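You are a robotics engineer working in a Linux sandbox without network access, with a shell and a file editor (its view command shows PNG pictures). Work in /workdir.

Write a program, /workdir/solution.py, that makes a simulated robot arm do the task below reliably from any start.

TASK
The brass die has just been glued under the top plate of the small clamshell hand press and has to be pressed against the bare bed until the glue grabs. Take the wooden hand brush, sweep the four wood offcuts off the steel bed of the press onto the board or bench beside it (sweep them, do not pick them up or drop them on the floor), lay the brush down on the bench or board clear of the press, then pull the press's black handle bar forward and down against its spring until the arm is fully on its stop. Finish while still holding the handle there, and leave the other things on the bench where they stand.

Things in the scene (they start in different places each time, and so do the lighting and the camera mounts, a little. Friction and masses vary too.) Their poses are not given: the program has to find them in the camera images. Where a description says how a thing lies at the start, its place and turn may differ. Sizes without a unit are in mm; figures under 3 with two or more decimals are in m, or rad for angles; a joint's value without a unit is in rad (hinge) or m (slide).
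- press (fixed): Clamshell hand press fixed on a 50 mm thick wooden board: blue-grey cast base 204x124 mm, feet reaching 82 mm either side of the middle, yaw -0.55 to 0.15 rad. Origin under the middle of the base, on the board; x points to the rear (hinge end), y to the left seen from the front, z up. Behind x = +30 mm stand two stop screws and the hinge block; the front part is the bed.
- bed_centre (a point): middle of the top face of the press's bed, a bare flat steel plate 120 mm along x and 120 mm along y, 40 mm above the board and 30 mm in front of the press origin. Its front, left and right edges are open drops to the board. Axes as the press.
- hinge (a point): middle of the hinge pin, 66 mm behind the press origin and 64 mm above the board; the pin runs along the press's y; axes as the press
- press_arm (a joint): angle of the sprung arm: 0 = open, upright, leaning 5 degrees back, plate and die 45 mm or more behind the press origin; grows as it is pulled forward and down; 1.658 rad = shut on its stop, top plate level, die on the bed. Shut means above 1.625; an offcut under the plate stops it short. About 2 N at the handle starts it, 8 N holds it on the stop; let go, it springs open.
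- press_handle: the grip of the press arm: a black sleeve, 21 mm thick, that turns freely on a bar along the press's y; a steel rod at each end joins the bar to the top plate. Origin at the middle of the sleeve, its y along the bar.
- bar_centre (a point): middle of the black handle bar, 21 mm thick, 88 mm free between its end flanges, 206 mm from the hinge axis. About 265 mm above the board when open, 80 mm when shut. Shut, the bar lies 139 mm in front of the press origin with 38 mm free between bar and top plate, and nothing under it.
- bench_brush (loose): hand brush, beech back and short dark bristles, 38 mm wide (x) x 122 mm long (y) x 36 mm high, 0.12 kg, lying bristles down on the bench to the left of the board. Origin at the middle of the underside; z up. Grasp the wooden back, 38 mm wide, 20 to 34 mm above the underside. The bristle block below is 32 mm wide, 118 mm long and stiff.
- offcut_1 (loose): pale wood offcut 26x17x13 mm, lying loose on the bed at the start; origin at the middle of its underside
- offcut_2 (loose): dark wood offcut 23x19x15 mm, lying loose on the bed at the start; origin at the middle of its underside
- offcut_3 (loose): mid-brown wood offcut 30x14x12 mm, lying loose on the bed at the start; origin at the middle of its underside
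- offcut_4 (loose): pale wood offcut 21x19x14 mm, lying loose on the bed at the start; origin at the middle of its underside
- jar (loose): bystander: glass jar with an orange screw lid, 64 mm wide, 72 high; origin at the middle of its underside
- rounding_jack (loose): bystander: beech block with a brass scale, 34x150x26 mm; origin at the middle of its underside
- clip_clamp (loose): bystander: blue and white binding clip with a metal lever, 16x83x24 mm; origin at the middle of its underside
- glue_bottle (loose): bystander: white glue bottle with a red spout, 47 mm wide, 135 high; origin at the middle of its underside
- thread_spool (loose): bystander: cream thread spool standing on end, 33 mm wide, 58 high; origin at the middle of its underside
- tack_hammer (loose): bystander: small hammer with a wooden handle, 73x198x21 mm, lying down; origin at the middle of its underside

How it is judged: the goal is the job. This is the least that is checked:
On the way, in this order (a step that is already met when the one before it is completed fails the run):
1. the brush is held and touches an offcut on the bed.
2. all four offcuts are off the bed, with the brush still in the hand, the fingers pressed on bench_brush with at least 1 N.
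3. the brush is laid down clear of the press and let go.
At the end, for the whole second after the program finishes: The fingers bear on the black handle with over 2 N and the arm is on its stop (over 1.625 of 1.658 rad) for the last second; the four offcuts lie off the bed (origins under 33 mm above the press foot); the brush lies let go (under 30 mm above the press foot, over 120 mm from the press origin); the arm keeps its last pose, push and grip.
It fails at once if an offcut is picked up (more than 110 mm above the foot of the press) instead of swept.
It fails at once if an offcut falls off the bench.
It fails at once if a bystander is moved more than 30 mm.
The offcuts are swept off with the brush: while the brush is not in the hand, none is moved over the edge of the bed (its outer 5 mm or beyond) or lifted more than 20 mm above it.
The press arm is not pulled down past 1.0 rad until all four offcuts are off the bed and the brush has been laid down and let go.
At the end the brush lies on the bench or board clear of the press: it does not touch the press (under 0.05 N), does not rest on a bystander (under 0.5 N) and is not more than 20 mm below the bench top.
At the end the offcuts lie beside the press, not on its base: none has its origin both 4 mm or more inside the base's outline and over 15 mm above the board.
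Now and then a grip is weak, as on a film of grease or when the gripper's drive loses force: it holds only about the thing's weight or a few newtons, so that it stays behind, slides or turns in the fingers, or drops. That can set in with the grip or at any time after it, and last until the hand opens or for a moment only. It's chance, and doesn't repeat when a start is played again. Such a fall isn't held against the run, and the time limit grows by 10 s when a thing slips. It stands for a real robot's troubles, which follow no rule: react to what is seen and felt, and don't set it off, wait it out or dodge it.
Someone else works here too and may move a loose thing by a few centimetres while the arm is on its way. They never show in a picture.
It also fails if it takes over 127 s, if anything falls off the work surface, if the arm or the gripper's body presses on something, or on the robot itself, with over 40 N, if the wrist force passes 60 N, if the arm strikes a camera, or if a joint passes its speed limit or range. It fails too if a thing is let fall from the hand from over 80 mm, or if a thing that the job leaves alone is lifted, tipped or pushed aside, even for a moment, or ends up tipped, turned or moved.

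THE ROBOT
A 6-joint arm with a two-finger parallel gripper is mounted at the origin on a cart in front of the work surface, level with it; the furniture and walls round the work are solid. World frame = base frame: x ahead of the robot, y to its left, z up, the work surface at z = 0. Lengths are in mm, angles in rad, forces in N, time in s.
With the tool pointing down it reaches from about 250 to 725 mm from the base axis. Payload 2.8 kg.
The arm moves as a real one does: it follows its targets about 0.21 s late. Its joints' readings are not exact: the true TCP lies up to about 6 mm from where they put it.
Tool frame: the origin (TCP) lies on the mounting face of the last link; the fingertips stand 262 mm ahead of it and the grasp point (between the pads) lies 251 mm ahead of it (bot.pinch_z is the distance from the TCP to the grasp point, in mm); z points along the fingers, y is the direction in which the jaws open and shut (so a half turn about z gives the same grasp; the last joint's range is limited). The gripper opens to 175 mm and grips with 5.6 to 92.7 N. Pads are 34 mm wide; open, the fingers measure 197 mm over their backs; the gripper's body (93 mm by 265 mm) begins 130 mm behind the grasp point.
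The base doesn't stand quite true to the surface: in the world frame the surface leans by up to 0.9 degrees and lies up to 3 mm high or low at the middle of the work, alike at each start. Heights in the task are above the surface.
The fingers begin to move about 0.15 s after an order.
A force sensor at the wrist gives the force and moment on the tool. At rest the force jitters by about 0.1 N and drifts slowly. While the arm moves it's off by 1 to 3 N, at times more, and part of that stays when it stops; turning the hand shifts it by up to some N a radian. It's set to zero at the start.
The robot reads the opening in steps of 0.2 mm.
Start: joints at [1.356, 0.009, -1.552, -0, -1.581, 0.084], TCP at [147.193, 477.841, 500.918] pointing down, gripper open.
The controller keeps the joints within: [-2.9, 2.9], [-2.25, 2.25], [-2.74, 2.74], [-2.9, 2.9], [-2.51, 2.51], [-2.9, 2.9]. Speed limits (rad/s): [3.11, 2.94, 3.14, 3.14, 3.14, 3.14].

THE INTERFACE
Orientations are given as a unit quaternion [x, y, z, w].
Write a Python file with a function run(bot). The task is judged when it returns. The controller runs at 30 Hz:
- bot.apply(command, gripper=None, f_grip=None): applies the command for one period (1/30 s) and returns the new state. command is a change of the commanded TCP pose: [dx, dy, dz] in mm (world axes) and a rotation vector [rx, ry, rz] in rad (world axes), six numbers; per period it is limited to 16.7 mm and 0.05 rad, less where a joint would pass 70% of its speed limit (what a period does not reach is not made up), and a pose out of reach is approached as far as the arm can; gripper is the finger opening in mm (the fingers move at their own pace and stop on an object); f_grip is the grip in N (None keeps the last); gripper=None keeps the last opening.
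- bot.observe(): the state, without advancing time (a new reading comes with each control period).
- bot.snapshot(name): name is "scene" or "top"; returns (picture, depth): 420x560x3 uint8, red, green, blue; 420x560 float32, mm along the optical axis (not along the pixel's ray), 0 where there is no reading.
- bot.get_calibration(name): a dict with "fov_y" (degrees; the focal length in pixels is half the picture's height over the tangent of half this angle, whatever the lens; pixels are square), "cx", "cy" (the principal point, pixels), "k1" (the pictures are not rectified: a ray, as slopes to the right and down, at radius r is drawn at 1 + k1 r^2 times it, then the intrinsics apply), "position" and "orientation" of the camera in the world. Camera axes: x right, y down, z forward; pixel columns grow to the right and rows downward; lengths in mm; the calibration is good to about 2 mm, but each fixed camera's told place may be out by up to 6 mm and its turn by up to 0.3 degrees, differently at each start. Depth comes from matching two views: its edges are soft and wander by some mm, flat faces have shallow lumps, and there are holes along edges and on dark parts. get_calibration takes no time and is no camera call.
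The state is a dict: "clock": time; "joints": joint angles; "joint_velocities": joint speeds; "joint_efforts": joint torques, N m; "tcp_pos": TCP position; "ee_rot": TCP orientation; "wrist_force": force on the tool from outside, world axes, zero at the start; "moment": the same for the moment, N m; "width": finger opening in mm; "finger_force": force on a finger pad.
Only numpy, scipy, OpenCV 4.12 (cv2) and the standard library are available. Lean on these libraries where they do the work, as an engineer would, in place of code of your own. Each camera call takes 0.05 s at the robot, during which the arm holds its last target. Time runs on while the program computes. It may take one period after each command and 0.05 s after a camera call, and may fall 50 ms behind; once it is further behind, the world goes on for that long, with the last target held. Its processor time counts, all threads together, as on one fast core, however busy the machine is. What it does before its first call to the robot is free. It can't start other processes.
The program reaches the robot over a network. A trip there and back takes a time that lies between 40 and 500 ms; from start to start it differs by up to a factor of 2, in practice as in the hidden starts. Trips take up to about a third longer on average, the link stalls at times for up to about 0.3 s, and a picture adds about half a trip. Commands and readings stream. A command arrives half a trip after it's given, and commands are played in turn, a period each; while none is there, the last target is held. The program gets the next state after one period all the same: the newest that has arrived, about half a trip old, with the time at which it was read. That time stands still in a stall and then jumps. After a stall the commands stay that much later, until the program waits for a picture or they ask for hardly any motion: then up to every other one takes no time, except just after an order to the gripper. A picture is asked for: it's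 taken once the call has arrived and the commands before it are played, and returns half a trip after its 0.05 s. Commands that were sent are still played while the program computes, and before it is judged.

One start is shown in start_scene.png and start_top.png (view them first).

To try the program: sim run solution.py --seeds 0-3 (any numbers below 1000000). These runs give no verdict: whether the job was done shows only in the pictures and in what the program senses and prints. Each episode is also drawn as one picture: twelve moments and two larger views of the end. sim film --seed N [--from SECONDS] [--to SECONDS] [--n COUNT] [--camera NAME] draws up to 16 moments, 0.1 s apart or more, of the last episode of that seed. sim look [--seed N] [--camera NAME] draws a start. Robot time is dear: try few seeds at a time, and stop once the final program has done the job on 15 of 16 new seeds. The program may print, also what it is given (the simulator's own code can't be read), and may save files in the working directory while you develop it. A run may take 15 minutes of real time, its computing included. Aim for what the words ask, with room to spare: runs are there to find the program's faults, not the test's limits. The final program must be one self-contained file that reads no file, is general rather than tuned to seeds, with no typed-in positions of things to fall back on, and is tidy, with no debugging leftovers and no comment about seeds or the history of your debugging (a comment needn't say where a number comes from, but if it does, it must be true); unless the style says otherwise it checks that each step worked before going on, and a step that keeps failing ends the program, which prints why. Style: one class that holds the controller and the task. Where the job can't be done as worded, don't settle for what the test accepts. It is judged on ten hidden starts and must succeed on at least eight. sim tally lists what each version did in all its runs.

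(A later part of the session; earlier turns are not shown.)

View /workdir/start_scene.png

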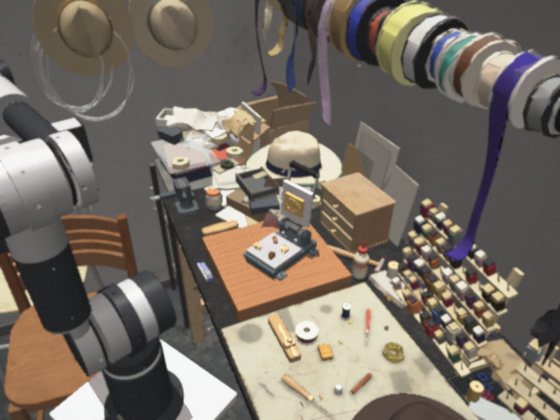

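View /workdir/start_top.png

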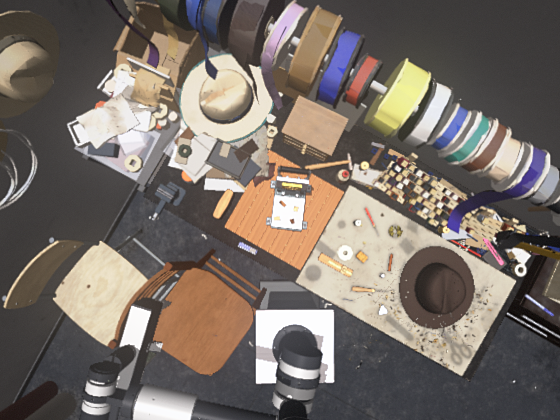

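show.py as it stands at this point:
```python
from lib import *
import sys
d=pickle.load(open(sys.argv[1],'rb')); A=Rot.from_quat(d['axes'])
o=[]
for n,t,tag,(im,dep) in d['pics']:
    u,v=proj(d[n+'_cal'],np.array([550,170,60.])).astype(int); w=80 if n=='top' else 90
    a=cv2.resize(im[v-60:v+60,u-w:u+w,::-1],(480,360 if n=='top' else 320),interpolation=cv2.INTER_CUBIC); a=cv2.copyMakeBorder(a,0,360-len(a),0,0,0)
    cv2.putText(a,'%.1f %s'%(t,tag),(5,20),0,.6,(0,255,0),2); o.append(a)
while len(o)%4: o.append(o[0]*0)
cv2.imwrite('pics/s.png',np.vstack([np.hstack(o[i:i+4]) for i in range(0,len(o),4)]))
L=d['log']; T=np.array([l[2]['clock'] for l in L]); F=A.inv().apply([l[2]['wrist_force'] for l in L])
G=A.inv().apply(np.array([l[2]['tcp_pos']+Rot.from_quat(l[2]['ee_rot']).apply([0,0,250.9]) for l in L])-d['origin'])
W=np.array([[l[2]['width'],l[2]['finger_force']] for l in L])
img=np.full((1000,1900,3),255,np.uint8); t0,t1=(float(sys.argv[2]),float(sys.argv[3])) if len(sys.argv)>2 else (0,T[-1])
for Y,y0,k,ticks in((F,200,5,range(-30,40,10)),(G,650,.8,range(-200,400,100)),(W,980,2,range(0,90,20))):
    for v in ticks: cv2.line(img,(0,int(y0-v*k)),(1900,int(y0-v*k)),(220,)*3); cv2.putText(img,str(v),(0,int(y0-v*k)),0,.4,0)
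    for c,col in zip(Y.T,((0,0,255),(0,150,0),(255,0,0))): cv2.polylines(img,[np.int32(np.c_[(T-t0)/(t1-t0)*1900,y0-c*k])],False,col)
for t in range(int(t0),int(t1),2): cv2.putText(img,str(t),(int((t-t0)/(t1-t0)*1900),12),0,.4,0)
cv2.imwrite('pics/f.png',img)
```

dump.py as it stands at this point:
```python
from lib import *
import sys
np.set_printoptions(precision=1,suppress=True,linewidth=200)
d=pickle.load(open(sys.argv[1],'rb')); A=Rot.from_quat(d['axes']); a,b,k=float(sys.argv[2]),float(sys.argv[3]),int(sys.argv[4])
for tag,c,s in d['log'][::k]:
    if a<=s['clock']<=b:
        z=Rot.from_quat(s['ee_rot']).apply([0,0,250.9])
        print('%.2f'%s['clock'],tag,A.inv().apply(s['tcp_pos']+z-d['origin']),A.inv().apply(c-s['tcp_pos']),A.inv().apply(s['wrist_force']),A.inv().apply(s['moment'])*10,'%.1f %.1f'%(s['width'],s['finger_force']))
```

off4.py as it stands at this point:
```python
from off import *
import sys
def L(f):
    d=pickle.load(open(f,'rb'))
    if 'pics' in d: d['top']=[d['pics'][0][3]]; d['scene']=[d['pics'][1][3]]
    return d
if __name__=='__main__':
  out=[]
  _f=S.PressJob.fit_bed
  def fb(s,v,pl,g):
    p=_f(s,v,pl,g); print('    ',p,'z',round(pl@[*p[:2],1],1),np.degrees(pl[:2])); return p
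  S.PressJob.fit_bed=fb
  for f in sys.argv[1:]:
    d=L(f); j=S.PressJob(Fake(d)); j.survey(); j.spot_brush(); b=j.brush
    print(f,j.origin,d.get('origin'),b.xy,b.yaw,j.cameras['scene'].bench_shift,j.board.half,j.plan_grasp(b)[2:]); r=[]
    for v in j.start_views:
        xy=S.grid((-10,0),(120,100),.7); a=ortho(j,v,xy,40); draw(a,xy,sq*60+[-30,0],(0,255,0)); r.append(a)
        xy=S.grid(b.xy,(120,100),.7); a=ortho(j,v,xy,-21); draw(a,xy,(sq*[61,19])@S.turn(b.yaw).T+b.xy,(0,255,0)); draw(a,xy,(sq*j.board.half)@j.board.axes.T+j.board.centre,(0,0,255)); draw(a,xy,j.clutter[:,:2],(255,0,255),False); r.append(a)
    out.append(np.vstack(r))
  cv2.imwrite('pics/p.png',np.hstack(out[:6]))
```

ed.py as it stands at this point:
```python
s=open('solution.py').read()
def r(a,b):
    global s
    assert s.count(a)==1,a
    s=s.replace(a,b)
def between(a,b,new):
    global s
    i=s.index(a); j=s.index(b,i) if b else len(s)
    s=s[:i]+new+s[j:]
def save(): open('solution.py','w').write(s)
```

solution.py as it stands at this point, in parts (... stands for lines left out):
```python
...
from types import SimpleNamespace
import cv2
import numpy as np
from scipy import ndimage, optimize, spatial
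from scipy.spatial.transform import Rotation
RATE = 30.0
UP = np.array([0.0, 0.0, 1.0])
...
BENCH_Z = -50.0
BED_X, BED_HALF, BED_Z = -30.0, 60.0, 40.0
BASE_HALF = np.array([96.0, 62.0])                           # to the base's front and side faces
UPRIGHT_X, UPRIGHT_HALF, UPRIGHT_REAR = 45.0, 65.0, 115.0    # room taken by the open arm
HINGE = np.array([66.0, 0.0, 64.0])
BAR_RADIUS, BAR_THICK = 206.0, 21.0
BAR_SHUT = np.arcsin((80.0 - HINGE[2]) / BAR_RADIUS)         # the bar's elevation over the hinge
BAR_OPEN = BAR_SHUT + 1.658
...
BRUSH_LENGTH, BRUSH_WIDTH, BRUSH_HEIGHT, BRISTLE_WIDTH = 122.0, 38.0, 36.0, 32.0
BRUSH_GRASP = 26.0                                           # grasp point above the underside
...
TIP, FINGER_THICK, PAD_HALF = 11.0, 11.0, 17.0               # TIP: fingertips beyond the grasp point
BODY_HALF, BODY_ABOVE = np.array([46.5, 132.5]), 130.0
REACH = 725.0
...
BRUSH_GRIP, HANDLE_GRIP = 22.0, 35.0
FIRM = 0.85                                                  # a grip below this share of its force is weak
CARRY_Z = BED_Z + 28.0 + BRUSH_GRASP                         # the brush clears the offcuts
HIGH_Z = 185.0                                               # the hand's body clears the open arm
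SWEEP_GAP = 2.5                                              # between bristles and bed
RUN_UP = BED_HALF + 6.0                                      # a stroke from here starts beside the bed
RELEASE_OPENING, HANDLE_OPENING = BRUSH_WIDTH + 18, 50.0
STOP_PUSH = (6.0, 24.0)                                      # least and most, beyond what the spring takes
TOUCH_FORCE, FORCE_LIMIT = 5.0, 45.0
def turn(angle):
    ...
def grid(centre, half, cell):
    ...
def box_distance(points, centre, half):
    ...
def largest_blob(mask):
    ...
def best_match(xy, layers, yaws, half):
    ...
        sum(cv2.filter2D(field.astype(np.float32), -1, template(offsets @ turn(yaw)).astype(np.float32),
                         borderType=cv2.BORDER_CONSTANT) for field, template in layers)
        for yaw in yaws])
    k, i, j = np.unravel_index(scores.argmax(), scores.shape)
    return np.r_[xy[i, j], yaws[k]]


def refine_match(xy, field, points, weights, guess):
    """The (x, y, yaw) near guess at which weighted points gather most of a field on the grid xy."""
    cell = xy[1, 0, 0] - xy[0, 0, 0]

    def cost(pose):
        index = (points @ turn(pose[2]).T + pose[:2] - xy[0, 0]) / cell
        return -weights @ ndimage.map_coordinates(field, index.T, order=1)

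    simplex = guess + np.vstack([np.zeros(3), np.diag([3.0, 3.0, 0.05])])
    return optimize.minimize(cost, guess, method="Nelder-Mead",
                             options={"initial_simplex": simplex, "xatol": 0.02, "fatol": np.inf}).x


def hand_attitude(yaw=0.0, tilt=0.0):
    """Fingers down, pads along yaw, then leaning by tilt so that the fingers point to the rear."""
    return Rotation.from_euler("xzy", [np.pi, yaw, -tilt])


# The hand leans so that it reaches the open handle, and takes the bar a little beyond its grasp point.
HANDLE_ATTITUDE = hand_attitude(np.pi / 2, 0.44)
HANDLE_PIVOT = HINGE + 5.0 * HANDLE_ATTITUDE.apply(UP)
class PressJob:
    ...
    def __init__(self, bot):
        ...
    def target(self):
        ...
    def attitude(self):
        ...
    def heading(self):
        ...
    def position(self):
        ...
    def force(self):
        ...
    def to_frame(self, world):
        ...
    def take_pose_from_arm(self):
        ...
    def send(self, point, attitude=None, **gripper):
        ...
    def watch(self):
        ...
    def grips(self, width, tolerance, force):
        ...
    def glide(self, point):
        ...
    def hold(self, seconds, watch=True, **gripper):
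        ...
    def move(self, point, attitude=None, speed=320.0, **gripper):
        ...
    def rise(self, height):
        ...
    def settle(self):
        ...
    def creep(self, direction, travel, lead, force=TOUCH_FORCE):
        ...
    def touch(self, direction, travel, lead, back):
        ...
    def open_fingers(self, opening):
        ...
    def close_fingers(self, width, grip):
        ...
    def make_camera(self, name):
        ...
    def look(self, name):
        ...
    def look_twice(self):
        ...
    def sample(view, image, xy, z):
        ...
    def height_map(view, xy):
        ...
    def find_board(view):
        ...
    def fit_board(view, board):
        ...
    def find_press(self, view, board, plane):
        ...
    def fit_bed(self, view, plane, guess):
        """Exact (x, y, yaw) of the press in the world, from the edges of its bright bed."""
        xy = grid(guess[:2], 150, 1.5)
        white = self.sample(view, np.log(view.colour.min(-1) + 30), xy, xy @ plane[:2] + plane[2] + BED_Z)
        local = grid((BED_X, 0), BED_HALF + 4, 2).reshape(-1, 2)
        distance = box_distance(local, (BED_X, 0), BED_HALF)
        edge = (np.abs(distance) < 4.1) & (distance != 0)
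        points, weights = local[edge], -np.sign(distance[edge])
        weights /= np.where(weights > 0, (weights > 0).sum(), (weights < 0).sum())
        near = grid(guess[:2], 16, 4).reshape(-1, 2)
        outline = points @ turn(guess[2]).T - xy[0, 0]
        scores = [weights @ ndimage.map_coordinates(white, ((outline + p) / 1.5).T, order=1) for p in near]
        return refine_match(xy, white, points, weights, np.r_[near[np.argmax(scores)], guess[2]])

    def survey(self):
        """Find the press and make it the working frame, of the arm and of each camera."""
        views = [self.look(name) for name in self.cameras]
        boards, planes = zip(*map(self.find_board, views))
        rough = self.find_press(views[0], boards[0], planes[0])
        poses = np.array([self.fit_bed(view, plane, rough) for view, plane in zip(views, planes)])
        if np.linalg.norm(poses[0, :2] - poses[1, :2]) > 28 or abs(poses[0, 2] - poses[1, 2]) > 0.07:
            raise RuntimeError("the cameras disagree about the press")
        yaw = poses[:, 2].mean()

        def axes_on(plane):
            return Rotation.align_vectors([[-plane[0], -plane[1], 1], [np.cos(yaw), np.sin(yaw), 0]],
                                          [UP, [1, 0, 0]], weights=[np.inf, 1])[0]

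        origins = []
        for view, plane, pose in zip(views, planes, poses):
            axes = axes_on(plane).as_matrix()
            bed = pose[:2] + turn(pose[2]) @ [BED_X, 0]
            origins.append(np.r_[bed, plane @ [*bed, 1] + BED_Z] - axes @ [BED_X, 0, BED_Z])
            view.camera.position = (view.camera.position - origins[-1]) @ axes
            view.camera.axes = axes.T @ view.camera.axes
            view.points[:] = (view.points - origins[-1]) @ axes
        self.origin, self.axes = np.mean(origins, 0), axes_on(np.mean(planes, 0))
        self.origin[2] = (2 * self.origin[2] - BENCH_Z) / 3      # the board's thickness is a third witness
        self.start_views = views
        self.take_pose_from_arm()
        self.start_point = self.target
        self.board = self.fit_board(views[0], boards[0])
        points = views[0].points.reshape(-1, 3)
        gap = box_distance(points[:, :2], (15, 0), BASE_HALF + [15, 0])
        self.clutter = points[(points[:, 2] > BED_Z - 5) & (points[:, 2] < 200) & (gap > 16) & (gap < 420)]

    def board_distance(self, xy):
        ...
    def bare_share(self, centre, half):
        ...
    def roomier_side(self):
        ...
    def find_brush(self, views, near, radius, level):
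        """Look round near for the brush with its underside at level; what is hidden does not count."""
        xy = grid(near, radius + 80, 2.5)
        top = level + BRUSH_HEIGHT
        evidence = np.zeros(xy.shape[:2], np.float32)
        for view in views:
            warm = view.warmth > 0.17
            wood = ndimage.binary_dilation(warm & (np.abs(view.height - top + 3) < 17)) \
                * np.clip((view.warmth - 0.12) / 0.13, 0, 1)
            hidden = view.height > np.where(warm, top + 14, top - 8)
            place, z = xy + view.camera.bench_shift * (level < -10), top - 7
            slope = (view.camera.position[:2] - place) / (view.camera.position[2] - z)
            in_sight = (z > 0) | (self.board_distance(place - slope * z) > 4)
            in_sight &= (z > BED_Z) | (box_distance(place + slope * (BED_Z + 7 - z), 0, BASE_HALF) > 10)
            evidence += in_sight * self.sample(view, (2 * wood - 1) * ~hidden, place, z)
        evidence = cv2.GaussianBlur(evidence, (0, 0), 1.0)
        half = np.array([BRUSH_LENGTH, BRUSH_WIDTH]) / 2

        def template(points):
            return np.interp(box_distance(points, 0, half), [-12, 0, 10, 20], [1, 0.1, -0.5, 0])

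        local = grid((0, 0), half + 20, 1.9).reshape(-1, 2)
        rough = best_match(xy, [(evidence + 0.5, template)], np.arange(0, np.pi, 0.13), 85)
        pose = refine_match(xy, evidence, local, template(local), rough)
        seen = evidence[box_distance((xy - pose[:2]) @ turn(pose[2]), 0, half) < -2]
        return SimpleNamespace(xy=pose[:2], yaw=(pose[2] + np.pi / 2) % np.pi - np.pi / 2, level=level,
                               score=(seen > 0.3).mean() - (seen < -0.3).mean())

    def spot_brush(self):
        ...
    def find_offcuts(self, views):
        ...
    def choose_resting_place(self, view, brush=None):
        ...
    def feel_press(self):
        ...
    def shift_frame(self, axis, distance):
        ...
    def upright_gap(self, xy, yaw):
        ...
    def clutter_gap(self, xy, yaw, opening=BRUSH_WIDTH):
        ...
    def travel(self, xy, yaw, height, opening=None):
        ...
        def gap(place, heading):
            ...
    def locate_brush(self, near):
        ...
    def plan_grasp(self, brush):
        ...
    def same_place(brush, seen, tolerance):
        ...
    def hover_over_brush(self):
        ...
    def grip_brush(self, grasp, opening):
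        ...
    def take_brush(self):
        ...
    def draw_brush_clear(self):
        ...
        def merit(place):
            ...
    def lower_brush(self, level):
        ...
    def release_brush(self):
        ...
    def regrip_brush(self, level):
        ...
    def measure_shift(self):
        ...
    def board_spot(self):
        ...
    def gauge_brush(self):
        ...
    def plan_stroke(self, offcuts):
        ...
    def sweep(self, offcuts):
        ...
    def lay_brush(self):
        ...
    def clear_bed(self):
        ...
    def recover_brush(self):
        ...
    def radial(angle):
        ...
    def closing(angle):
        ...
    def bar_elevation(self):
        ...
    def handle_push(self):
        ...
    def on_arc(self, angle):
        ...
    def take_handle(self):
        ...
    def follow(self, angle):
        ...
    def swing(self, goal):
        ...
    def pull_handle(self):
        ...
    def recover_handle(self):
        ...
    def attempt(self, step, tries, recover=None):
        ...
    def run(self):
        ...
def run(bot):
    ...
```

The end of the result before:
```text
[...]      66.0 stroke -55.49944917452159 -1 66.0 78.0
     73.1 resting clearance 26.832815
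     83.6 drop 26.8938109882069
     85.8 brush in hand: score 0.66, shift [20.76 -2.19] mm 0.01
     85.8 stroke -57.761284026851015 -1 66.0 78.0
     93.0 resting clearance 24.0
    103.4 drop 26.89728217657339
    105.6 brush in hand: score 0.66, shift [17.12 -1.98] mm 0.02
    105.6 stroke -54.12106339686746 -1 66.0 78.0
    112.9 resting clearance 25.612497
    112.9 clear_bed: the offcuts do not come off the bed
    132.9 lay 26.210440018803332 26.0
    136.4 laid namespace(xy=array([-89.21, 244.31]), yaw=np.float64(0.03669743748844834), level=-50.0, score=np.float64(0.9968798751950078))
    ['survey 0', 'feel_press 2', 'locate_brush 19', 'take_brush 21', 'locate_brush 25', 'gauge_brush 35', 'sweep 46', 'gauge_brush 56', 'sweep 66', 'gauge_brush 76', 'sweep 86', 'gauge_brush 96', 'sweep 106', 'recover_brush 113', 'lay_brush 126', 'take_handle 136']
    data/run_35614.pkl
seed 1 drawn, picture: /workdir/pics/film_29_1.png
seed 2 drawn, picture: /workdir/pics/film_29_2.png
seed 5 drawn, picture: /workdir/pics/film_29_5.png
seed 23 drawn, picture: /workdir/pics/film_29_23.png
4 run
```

```bash
cd /workdir; python3 show.py data/run_35614.pkl; python3 - <<'E'
import cv2
a=cv2.imread('/workdir/pics/s.png'); cv2.imwrite('/workdir/pics/s.png',a[:1800])
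E
python3 dump.py data/run_35614.pkl 15 20 8
```

View /workdir/pics/s.png

View /workdir/pics/f.png

```text
15.05 feel_press [-21.4 -73.2  29.6] [-19.5 -29.4  -0.6] [2.5 0.5 0.4] [ 0.5 -1.4 -0.9] 0.5 0.0
15.26 feel_press [-21.2 -84.9  29.8] [-73.7 -16.6  -0.8] [ 2.5 -0.  -0.2] [ 0.1 -1.9 -1.1] 0.5 0.0
15.57 feel_press [ -27.9 -100.8   29.4] [-98.4  -0.3  -0.4] [ 4.2 -0.7 -0.6] [-0.8 -3.2 -1.1] 0.5 0.0
15.86 feel_press [ -71.  -100.9   29.9] [-52.2  29.5  -0.9] [ 4.  -0.7 -0. ] [-0.2 -1.5 -1. ] 0.5 0.0
16.12 feel_press [-113.9 -100.    30.6] [-5.  71.  -1.6] [ 2.6 -0.8  0.4] [-0.8 -0.7 -1. ] 0.5 0.0
16.38 feel_press [-124.9  -88.4   29.7] [ 5.1 63.3 -0.7] [ 2.5 -1.5  0.2] [-1.9 -1.  -1.1] 0.5 0.0
16.59 feel_press [-123.   -57.2   29.3] [ 2.7 31.7 -0.3] [ 3.3  0.7 -0.9] [ 0.3 -1.8 -0.9] 0.5 0.0
16.91 feel_press [-120.7  -28.3   29. ] [0.5 3.1 0. ] [ 3.3  0.2 -0.1] [ 0.4 -1.9 -1. ] 0.5 0.0
17.19 feel_press [-119.7  -25.4   29.8] [ 0.1  0.5 -0.8] [ 3.2 -0.2  0.1] [-0.3 -1.7 -0.9] 0.5 0.0
17.45 feel_press [-119.5  -25.1   29.7] [ 0.9  0.1 -0.7] [ 3.  -0.3 -0.2] [-0.3 -1.8 -0.9] 0.5 0.0
17.70 feel_press [-119.5  -25.    29.6] [ 3.3  0.  -0.6] [ 3.  -0.3 -0.3] [-0.3 -1.8 -1. ] 0.5 0.0
17.97 feel_press [-119.2  -24.6   29.6] [ 4.7 -0.4 -0.6] [ 3.1 -0.2 -0.4] [-0.3 -1.9 -0.9] 0.5 0.0
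18.23 feel_press [-117.9  -24.2   29.6] [ 4.2 -0.8 -0.6] [ 2.9 -0.6  0.1] [-0.4 -1.7 -0.8] 0.5 0.0
18.52 feel_press [-115.   -24.9   29.6] [ 3.6 -0.1 -0.6] [ 3.5 -0.3 -0.1] [-0.3 -1.8 -1. ] 0.5 0.0
18.79 feel_press [-113.7  -25.    29.6] [ 4.4 -0.  -0.6] [ 3.3 -0.3  0. ] [-0.4 -1.7 -1. ] 0.5 0.0
19.04 locate_brush [-113.   -25.    29.6] [-8.2 -0.2  0.6] [-13.6  -0.6  11.9] [-1.1 42.6 -1.3] 0.5 8.4
19.27 locate_brush [-112.9  -25.    29.7] [-9.2 -0.3 32.2] [-20.6  -0.2  17.5] [ 0.1 61.1 -1.2] 0.5 11.9
19.53 locate_brush [-113.5  -25.1   30.2] [-7.5 -0.1 63.2] [ 3.5 -1.5 -0.9] [-1.7 -1.8 -1.2] 0.5 0.0
19.84 locate_brush [-119.8  -25.4   55.9] [  8.5 -20.   38.1] [ 3.  -0.1  0.5] [-0.4 -1.6 -0.9] 0.5 0.0
```

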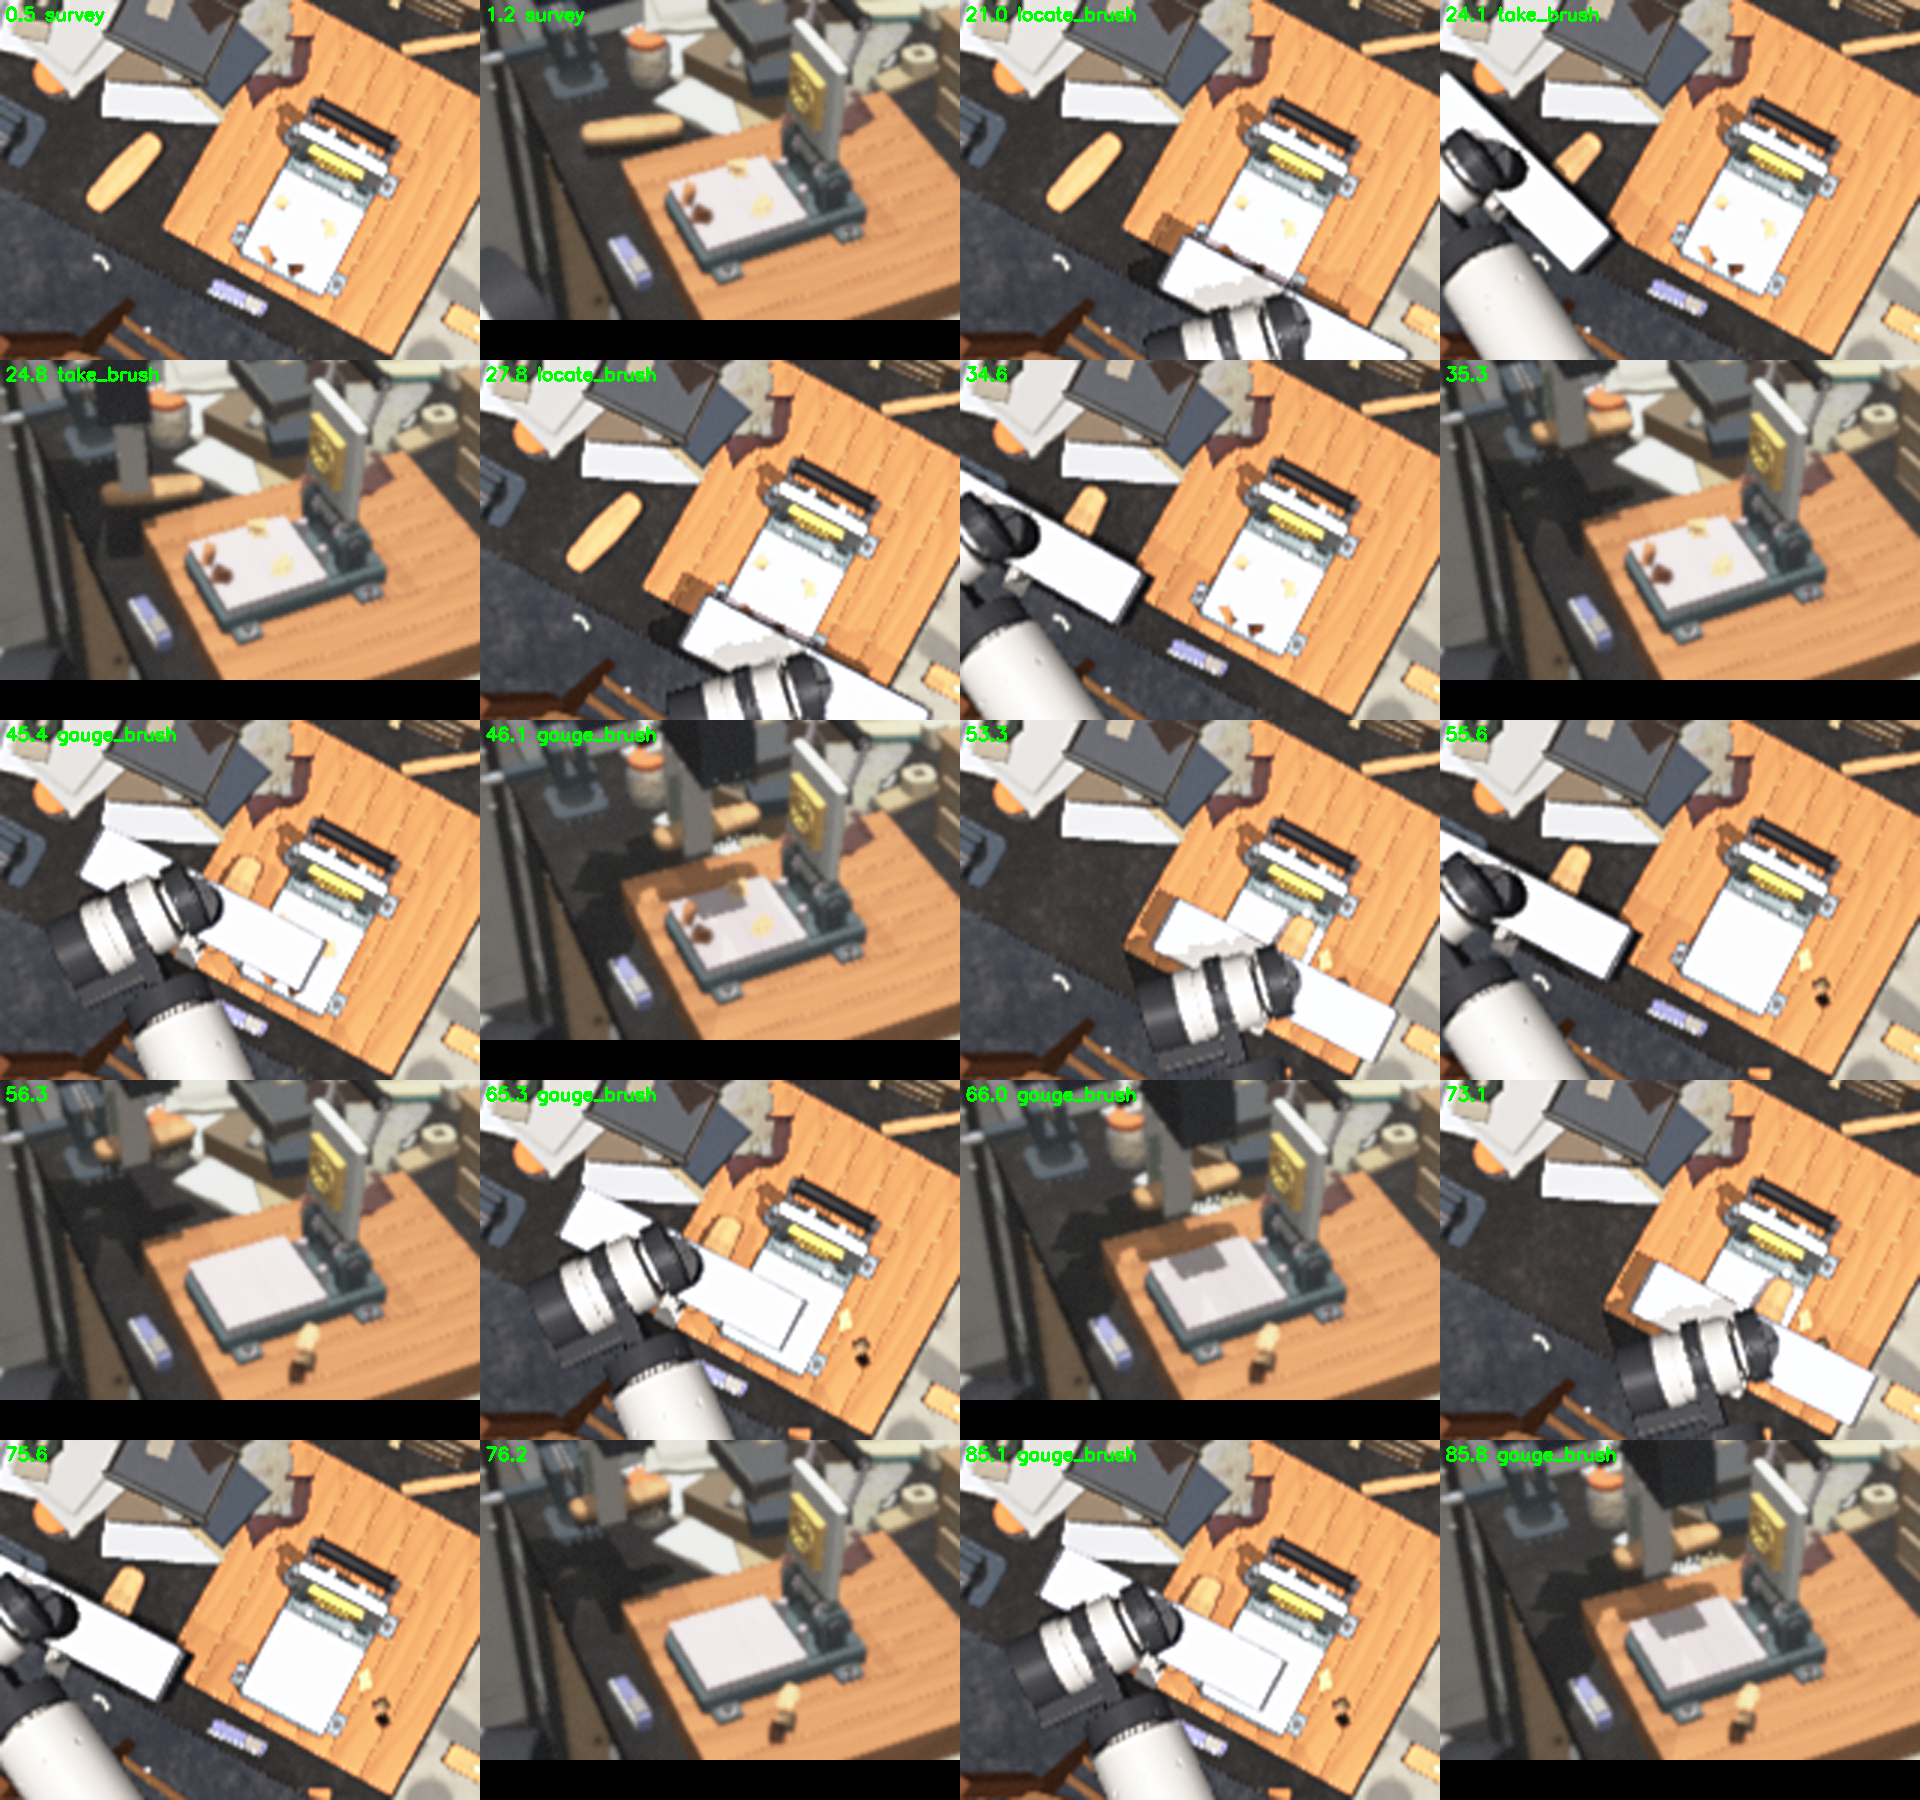

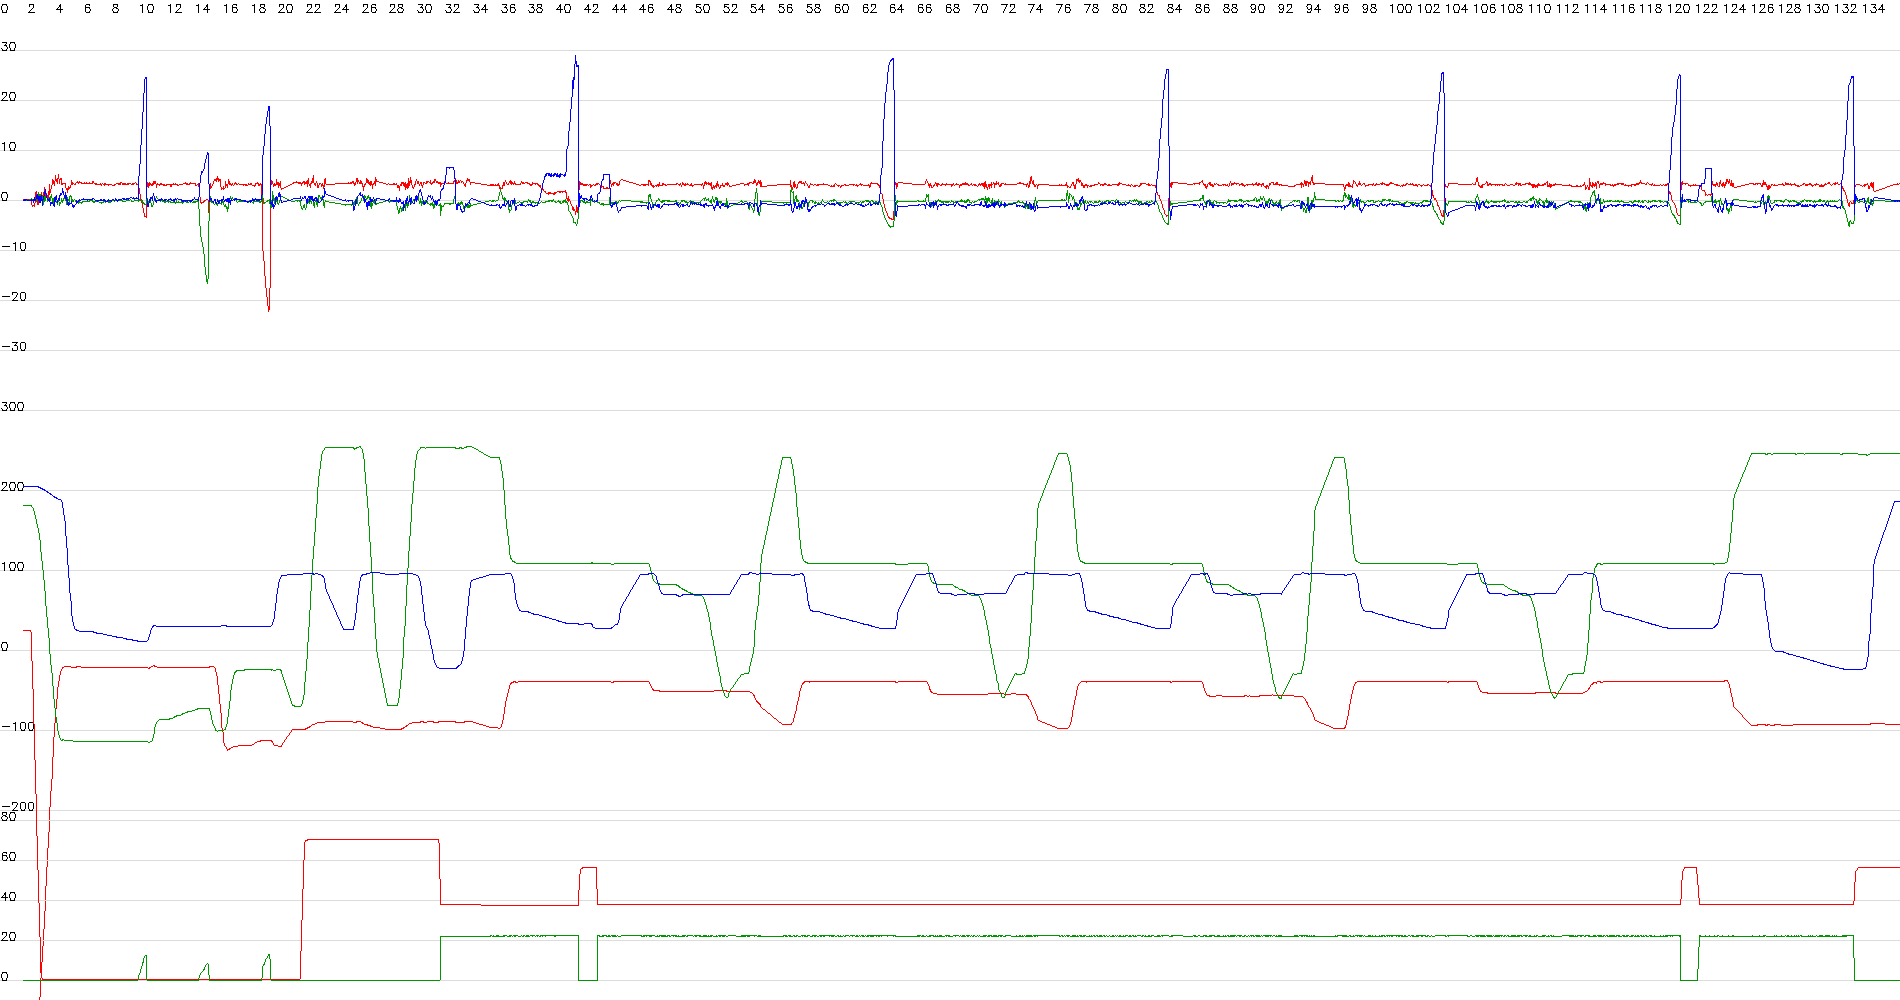

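```bash
cd /workdir; python3 off4.py data/run_35614.pkl data/cap_*.pkl| cut -c1-120; sim film --seed 5 --from 51.0 --to 52.5 --n 16
```

View /workdir/pics/p.png

```text
     [524.99  68.57  -0.51] z 49.0 [ 0.57 -0.05]
     [507.32  77.25  -0.49] z 49.7 [0.13 0.01]
resting clearance 24.0
data/run_35614.pkl [516.4   72.9   49.57] [508.45  75.42  47.2 ] [-89.82 253.04] -0.2793398556570299 [17.93 -0.48] [175.
     [532.91  -2.05  -0.29] z 55.3 [ 0.37 -0.58]
     [538.28   7.22  -0.29] z 43.8 [ 1.14 -0.57]
resting clearance 23.323807
data/cap_1799214443683233129.pkl [536.11   2.18  49.71] None [-16.64 324.75] -0.6735318385543714 [-1.23  1.92] [175.76 1
     [622.02  31.36  -0.64] z 59.1 [0.83 0.25]
     [616.23  37.25  -0.64] z 51.0 [ 0.2  -0.22]
resting clearance 24.0
data/cap_1799214444900035722.pkl [619.48  34.31  53.35] None [-270.94  214.68] -1.3688341314313823 [-2.99 12.4 ] [181.11
     [535.7   66.11  -0.69] z 49.2 [ 0.8  -0.08]
     [527.81  61.54  -0.69] z 55.4 [1.11 0.36]
resting clearance 25.298222
data/cap_1799214445087081173.pkl [532.42  63.92  51.52] None [-172.53  273.82] -0.06336489664560041 [ 1.77 -1.75] [182.2
     [583.15  14.04  -0.04] z 42.9 [0.79 0.1 ]
     [587.68   6.86  -0.03] z 52.7 [1.01 0.3 ]
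resting clearance 24.0
data/cap_1799214445801513894.pkl [586.04  10.59  48.51] None [-18.53 300.24] -0.8676429765333076 [ 1.09 -2.22] [176.5 18
     [603.25  98.07  -0.65] z 41.8 [ 0.26 -0.14]
     [601.    97.18  -0.64] z 51.8 [ 0.65 -0.32]
resting clearance 23.323807
data/cap_1799214460503605968.pkl [602.44  97.46  47.85] None [-210.06  230.15] 0.16530713986424472 [ 1.57 -1.26] [181.35
     [507.16  78.47  -0.5 ] z 48.9 [0.42 0.1 ]
     [508.05  77.74  -0.5 ] z 49.2 [ 0.57 -0.25]
resting clearance 25.298222
data/cap_1799214462477618584.pkl [507.95  78.05  49.35] None [-69.64 252.7 ] -0.2652186415579809 [-2.35  1.14] [176.7  1
picture: /workdir/pics/part_3_5.png
```

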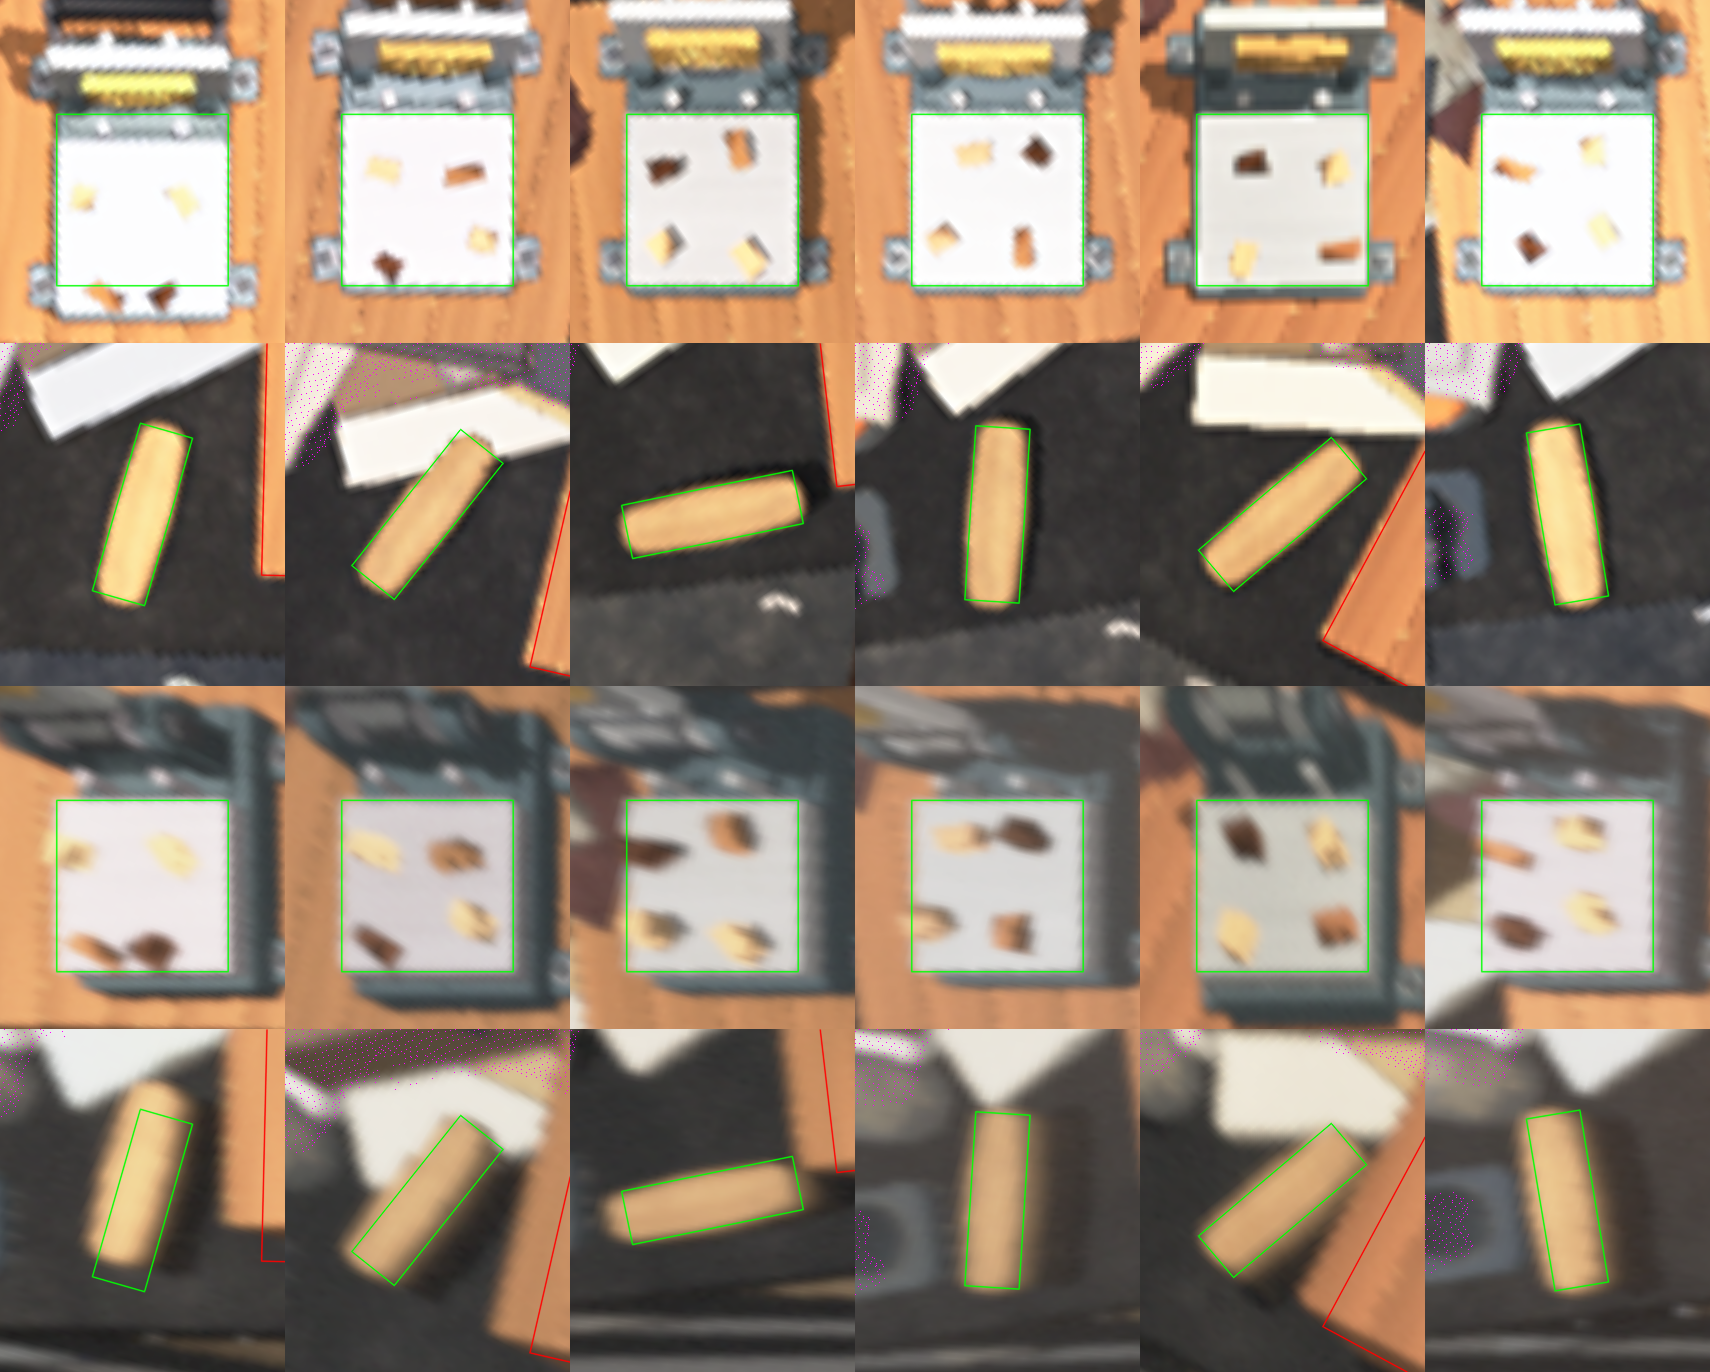

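```bash
cd /workdir; python3 - <<'E'
from ed import *
between("def refine_match(","def hand_attitude",'''def values_at(xy, field, points, pose):
    """Values of a field on the grid xy at points given in a frame with the pose (x, y, yaw)."""
    index = (points @ turn(pose[2]).T + pose[:2] - xy[0, 0]) / (xy[1, 0, 0] - xy[0, 0, 0])
    return ndimage.map_coordinates(field, index.T, order=1)


def refine(score, guess):
    """The (x, y, yaw) near guess with the highest score."""
    simplex = guess + np.vstack([np.zeros(3), np.diag([2.0, 2.0, 0.03])])
    return optimize.minimize(lambda pose: -score(pose), guess, method="Nelder-Mead",
                             options={"initial_simplex": simplex, "xatol": 0.02, "fatol": np.inf}).x


''')
between("        local = grid((BED_X, 0), BED_HALF + 4","    def survey(",'''        along = np.linspace(-55, 55, 30)
        inner, outer = (np.vstack([np.c_[np.full(30, half), along] @ turn(k * np.pi / 2) for k in range(4)])
                        + [BED_X, 0] for half in (BED_HALF - 3, BED_HALF + 3))

        def score(pose, enough):
            """Contrast counts only up to enough, so that offcuts and shadows cannot outvote the edges."""
            return np.tanh((values_at(xy, white, inner, pose) - values_at(xy, white, outer, pose)) / enough).sum()

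        near = [np.r_[place, guess[2] + yaw] for place in grid(guess[:2], 18, 3).reshape(-1, 2)
                for yaw in (-0.05, 0, 0.05)]
        return refine(lambda pose: score(pose, 0.6), max(near, key=lambda pose: score(pose, 0.12)))

''')
r("        pose = refine_match(xy, evidence, local, template(local), rough)\n","        weights = template(local)\n        pose = refine(lambda pose: weights @ values_at(xy, evidence, local, pose), rough)\n")
save()
E
cat > off5.py <<'E'
from off4 import *
import glob
rng=np.random.default_rng(0)
for f in sorted(glob.glob('data/[ckr]*.pkl')):
    d=L(f); j=S.PressJob(Fake(d)); vs=[j.look(n) for n in j.cameras]; B,P=zip(*map(j.find_board,vs)); r=j.find_press(vs[0],B[0],P[0]); o=[]
    for v,p in zip(vs,P):
        t=time.time(); a=j.fit_bed(v,p,r); t=time.time()-t; e=np.array([j.fit_bed(v,p,a+rng.uniform(-1,1,3)*[14,14,.07])-a for _ in range(6)]); o.append((a,np.abs(e*[1,1,57]).max(0)))
    print(f[-12:],'rough',(r-o[0][0])*[1,1,57],'scene-top',(o[1][0]-o[0][0])*[1,1,57],o[0][1],o[1][1],round(t,2))
E
python3 off5.py
```

View /workdir/pics/part_3_5.png

```text
83233129.pkl rough [ 2.67 -1.86 -0.72] scene-top [ 5.03  9.48 -0.23] [0.19 0.1  0.09] [0.1  0.07 0.22] 0.06
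00035722.pkl rough [ 2.14 -1.19 -0.77] scene-top [-6.23  5.45 -0.32] [0.15 0.13 0.12] [0.08 0.11 0.17] 0.06
87081173.pkl rough [-0.   -2.85 -0.35] scene-top [-7.96 -4.55 -0.01] [0.14 0.17 0.21] [0.12 0.14 0.15] 0.06
01513894.pkl rough [-0.13 -1.87 -0.99] scene-top [ 4.31 -7.36  0.08] [0.02 0.21 0.16] [0.06 0.12 0.17] 0.06
03605968.pkl rough [ 2.21 -4.08  0.07] scene-top [-2.23 -1.01  0.9 ] [0.19 0.05 0.18] [0.13 0.11 0.18] 0.07
77618584.pkl rough [ 4.03 -3.1   0.33] scene-top [ 0.68 -0.49  0.46] [0.21 0.26 0.11] [0.05 0.08 0.12] 0.06
96199271.pkl rough [ 0.49 -1.15 -0.35] scene-top [5.74 2.68 0.08] [0.03 0.1  0.08] [0.06 0.12 0.15] 0.07
88384577.pkl rough [ 2.53 -1.38  1.54] scene-top [-2.43 -2.01  0.42] [0.1  0.05 0.18] [0.08 0.11 0.17] 0.07
un_34689.pkl rough [ 0.64 -2.36 -3.91] scene-top [ 4.32 -7.21  0.12] [0.01 0.12 0.06] [0.12 0.12 0.14] 0.06
un_35194.pkl rough [ 2.53 -1.17  2.83] scene-top [-3.88 -2.2   0.93] [0.08 0.09 0.08] [0.08 0.18 0.06] 0.05
un_35498.pkl rough [ 2.47 -1.27 -0.42] scene-top [4.88 1.78 0.02] [0.08 0.11 0.14] [0.06 0.09 0.09] 0.06
un_35614.pkl rough [ 2.53 -2.08  0.3 ] scene-top [ 0.09 -1.01  0.62] [0.18 0.16 0.05] [0.05 0.07 0.12] 0.06
un_35740.pkl rough [ 0.18 -0.66 -0.15] scene-top [1.31 1.51 0.14] [0.09 0.13 0.17] [0.06 0.18 0.22] 0.07
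un_35829.pkl rough [-0.41 -1.68 -0.78] scene-top [ 4.67  8.98 -0.19] [0.23 0.21 0.17] [0.19 0.17 0.2 ] 0.07
un_36302.pkl rough [ 0.29 -2.61 -0.4 ] scene-top [-8.03 -4.59  0.07] [0.16 0.09 0.29] [0.05 0.09 0.06] 0.06
un_36576.pkl rough [ 3.01 -1.53  1.68] scene-top [-1.29 -1.21  0.82] [0.25 0.18 0.3 ] [0.15 0.07 0.28] 0.06
un_36699.pkl rough [ 2.64 -4.37 -1.45] scene-top [-5.27  1.    0.41] [0.06 0.08 0.1 ] [0.1  0.09 0.09] 0.06
un_36779.pkl rough [ 2.22 -1.32 -0.69] scene-top [-6.79  5.11 -0.27] [0.13 0.08 0.07] [0.08 0.14 0.16] 0.06
un_37104.pkl rough [ 2.12 -3.02 -0.26] scene-top [ 1.63 -3.98 -0.08] [0.02 0.09 0.11] [0.16 0.34 0.13] 0.06
un_37369.pkl rough [0.41 1.23 1.87] scene-top [ 3.39  3.04 -0.4 ] [0.06 0.04 0.07] [0.08 0.18 0.08] 0.06
un_37597.pkl rough [ 0.79 -4.52 -1.34] scene-top [-1.79 -1.81  0.29] [0.07 0.07 0.05] [0.09 0.11 0.19] 0.06
un_37611.pkl rough [ 5.8  -3.9   0.03] scene-top [2.17 3.07 0.15] [0.08 0.22 0.3 ] [0.28 0.4  0.05] 0.06
un_37814.pkl rough [ 2.93 -4.6  -0.  ] scene-top [ 4.61 -0.92  0.17] [0.08 0.12 0.05] [0.06 0.11 0.22] 0.06
```

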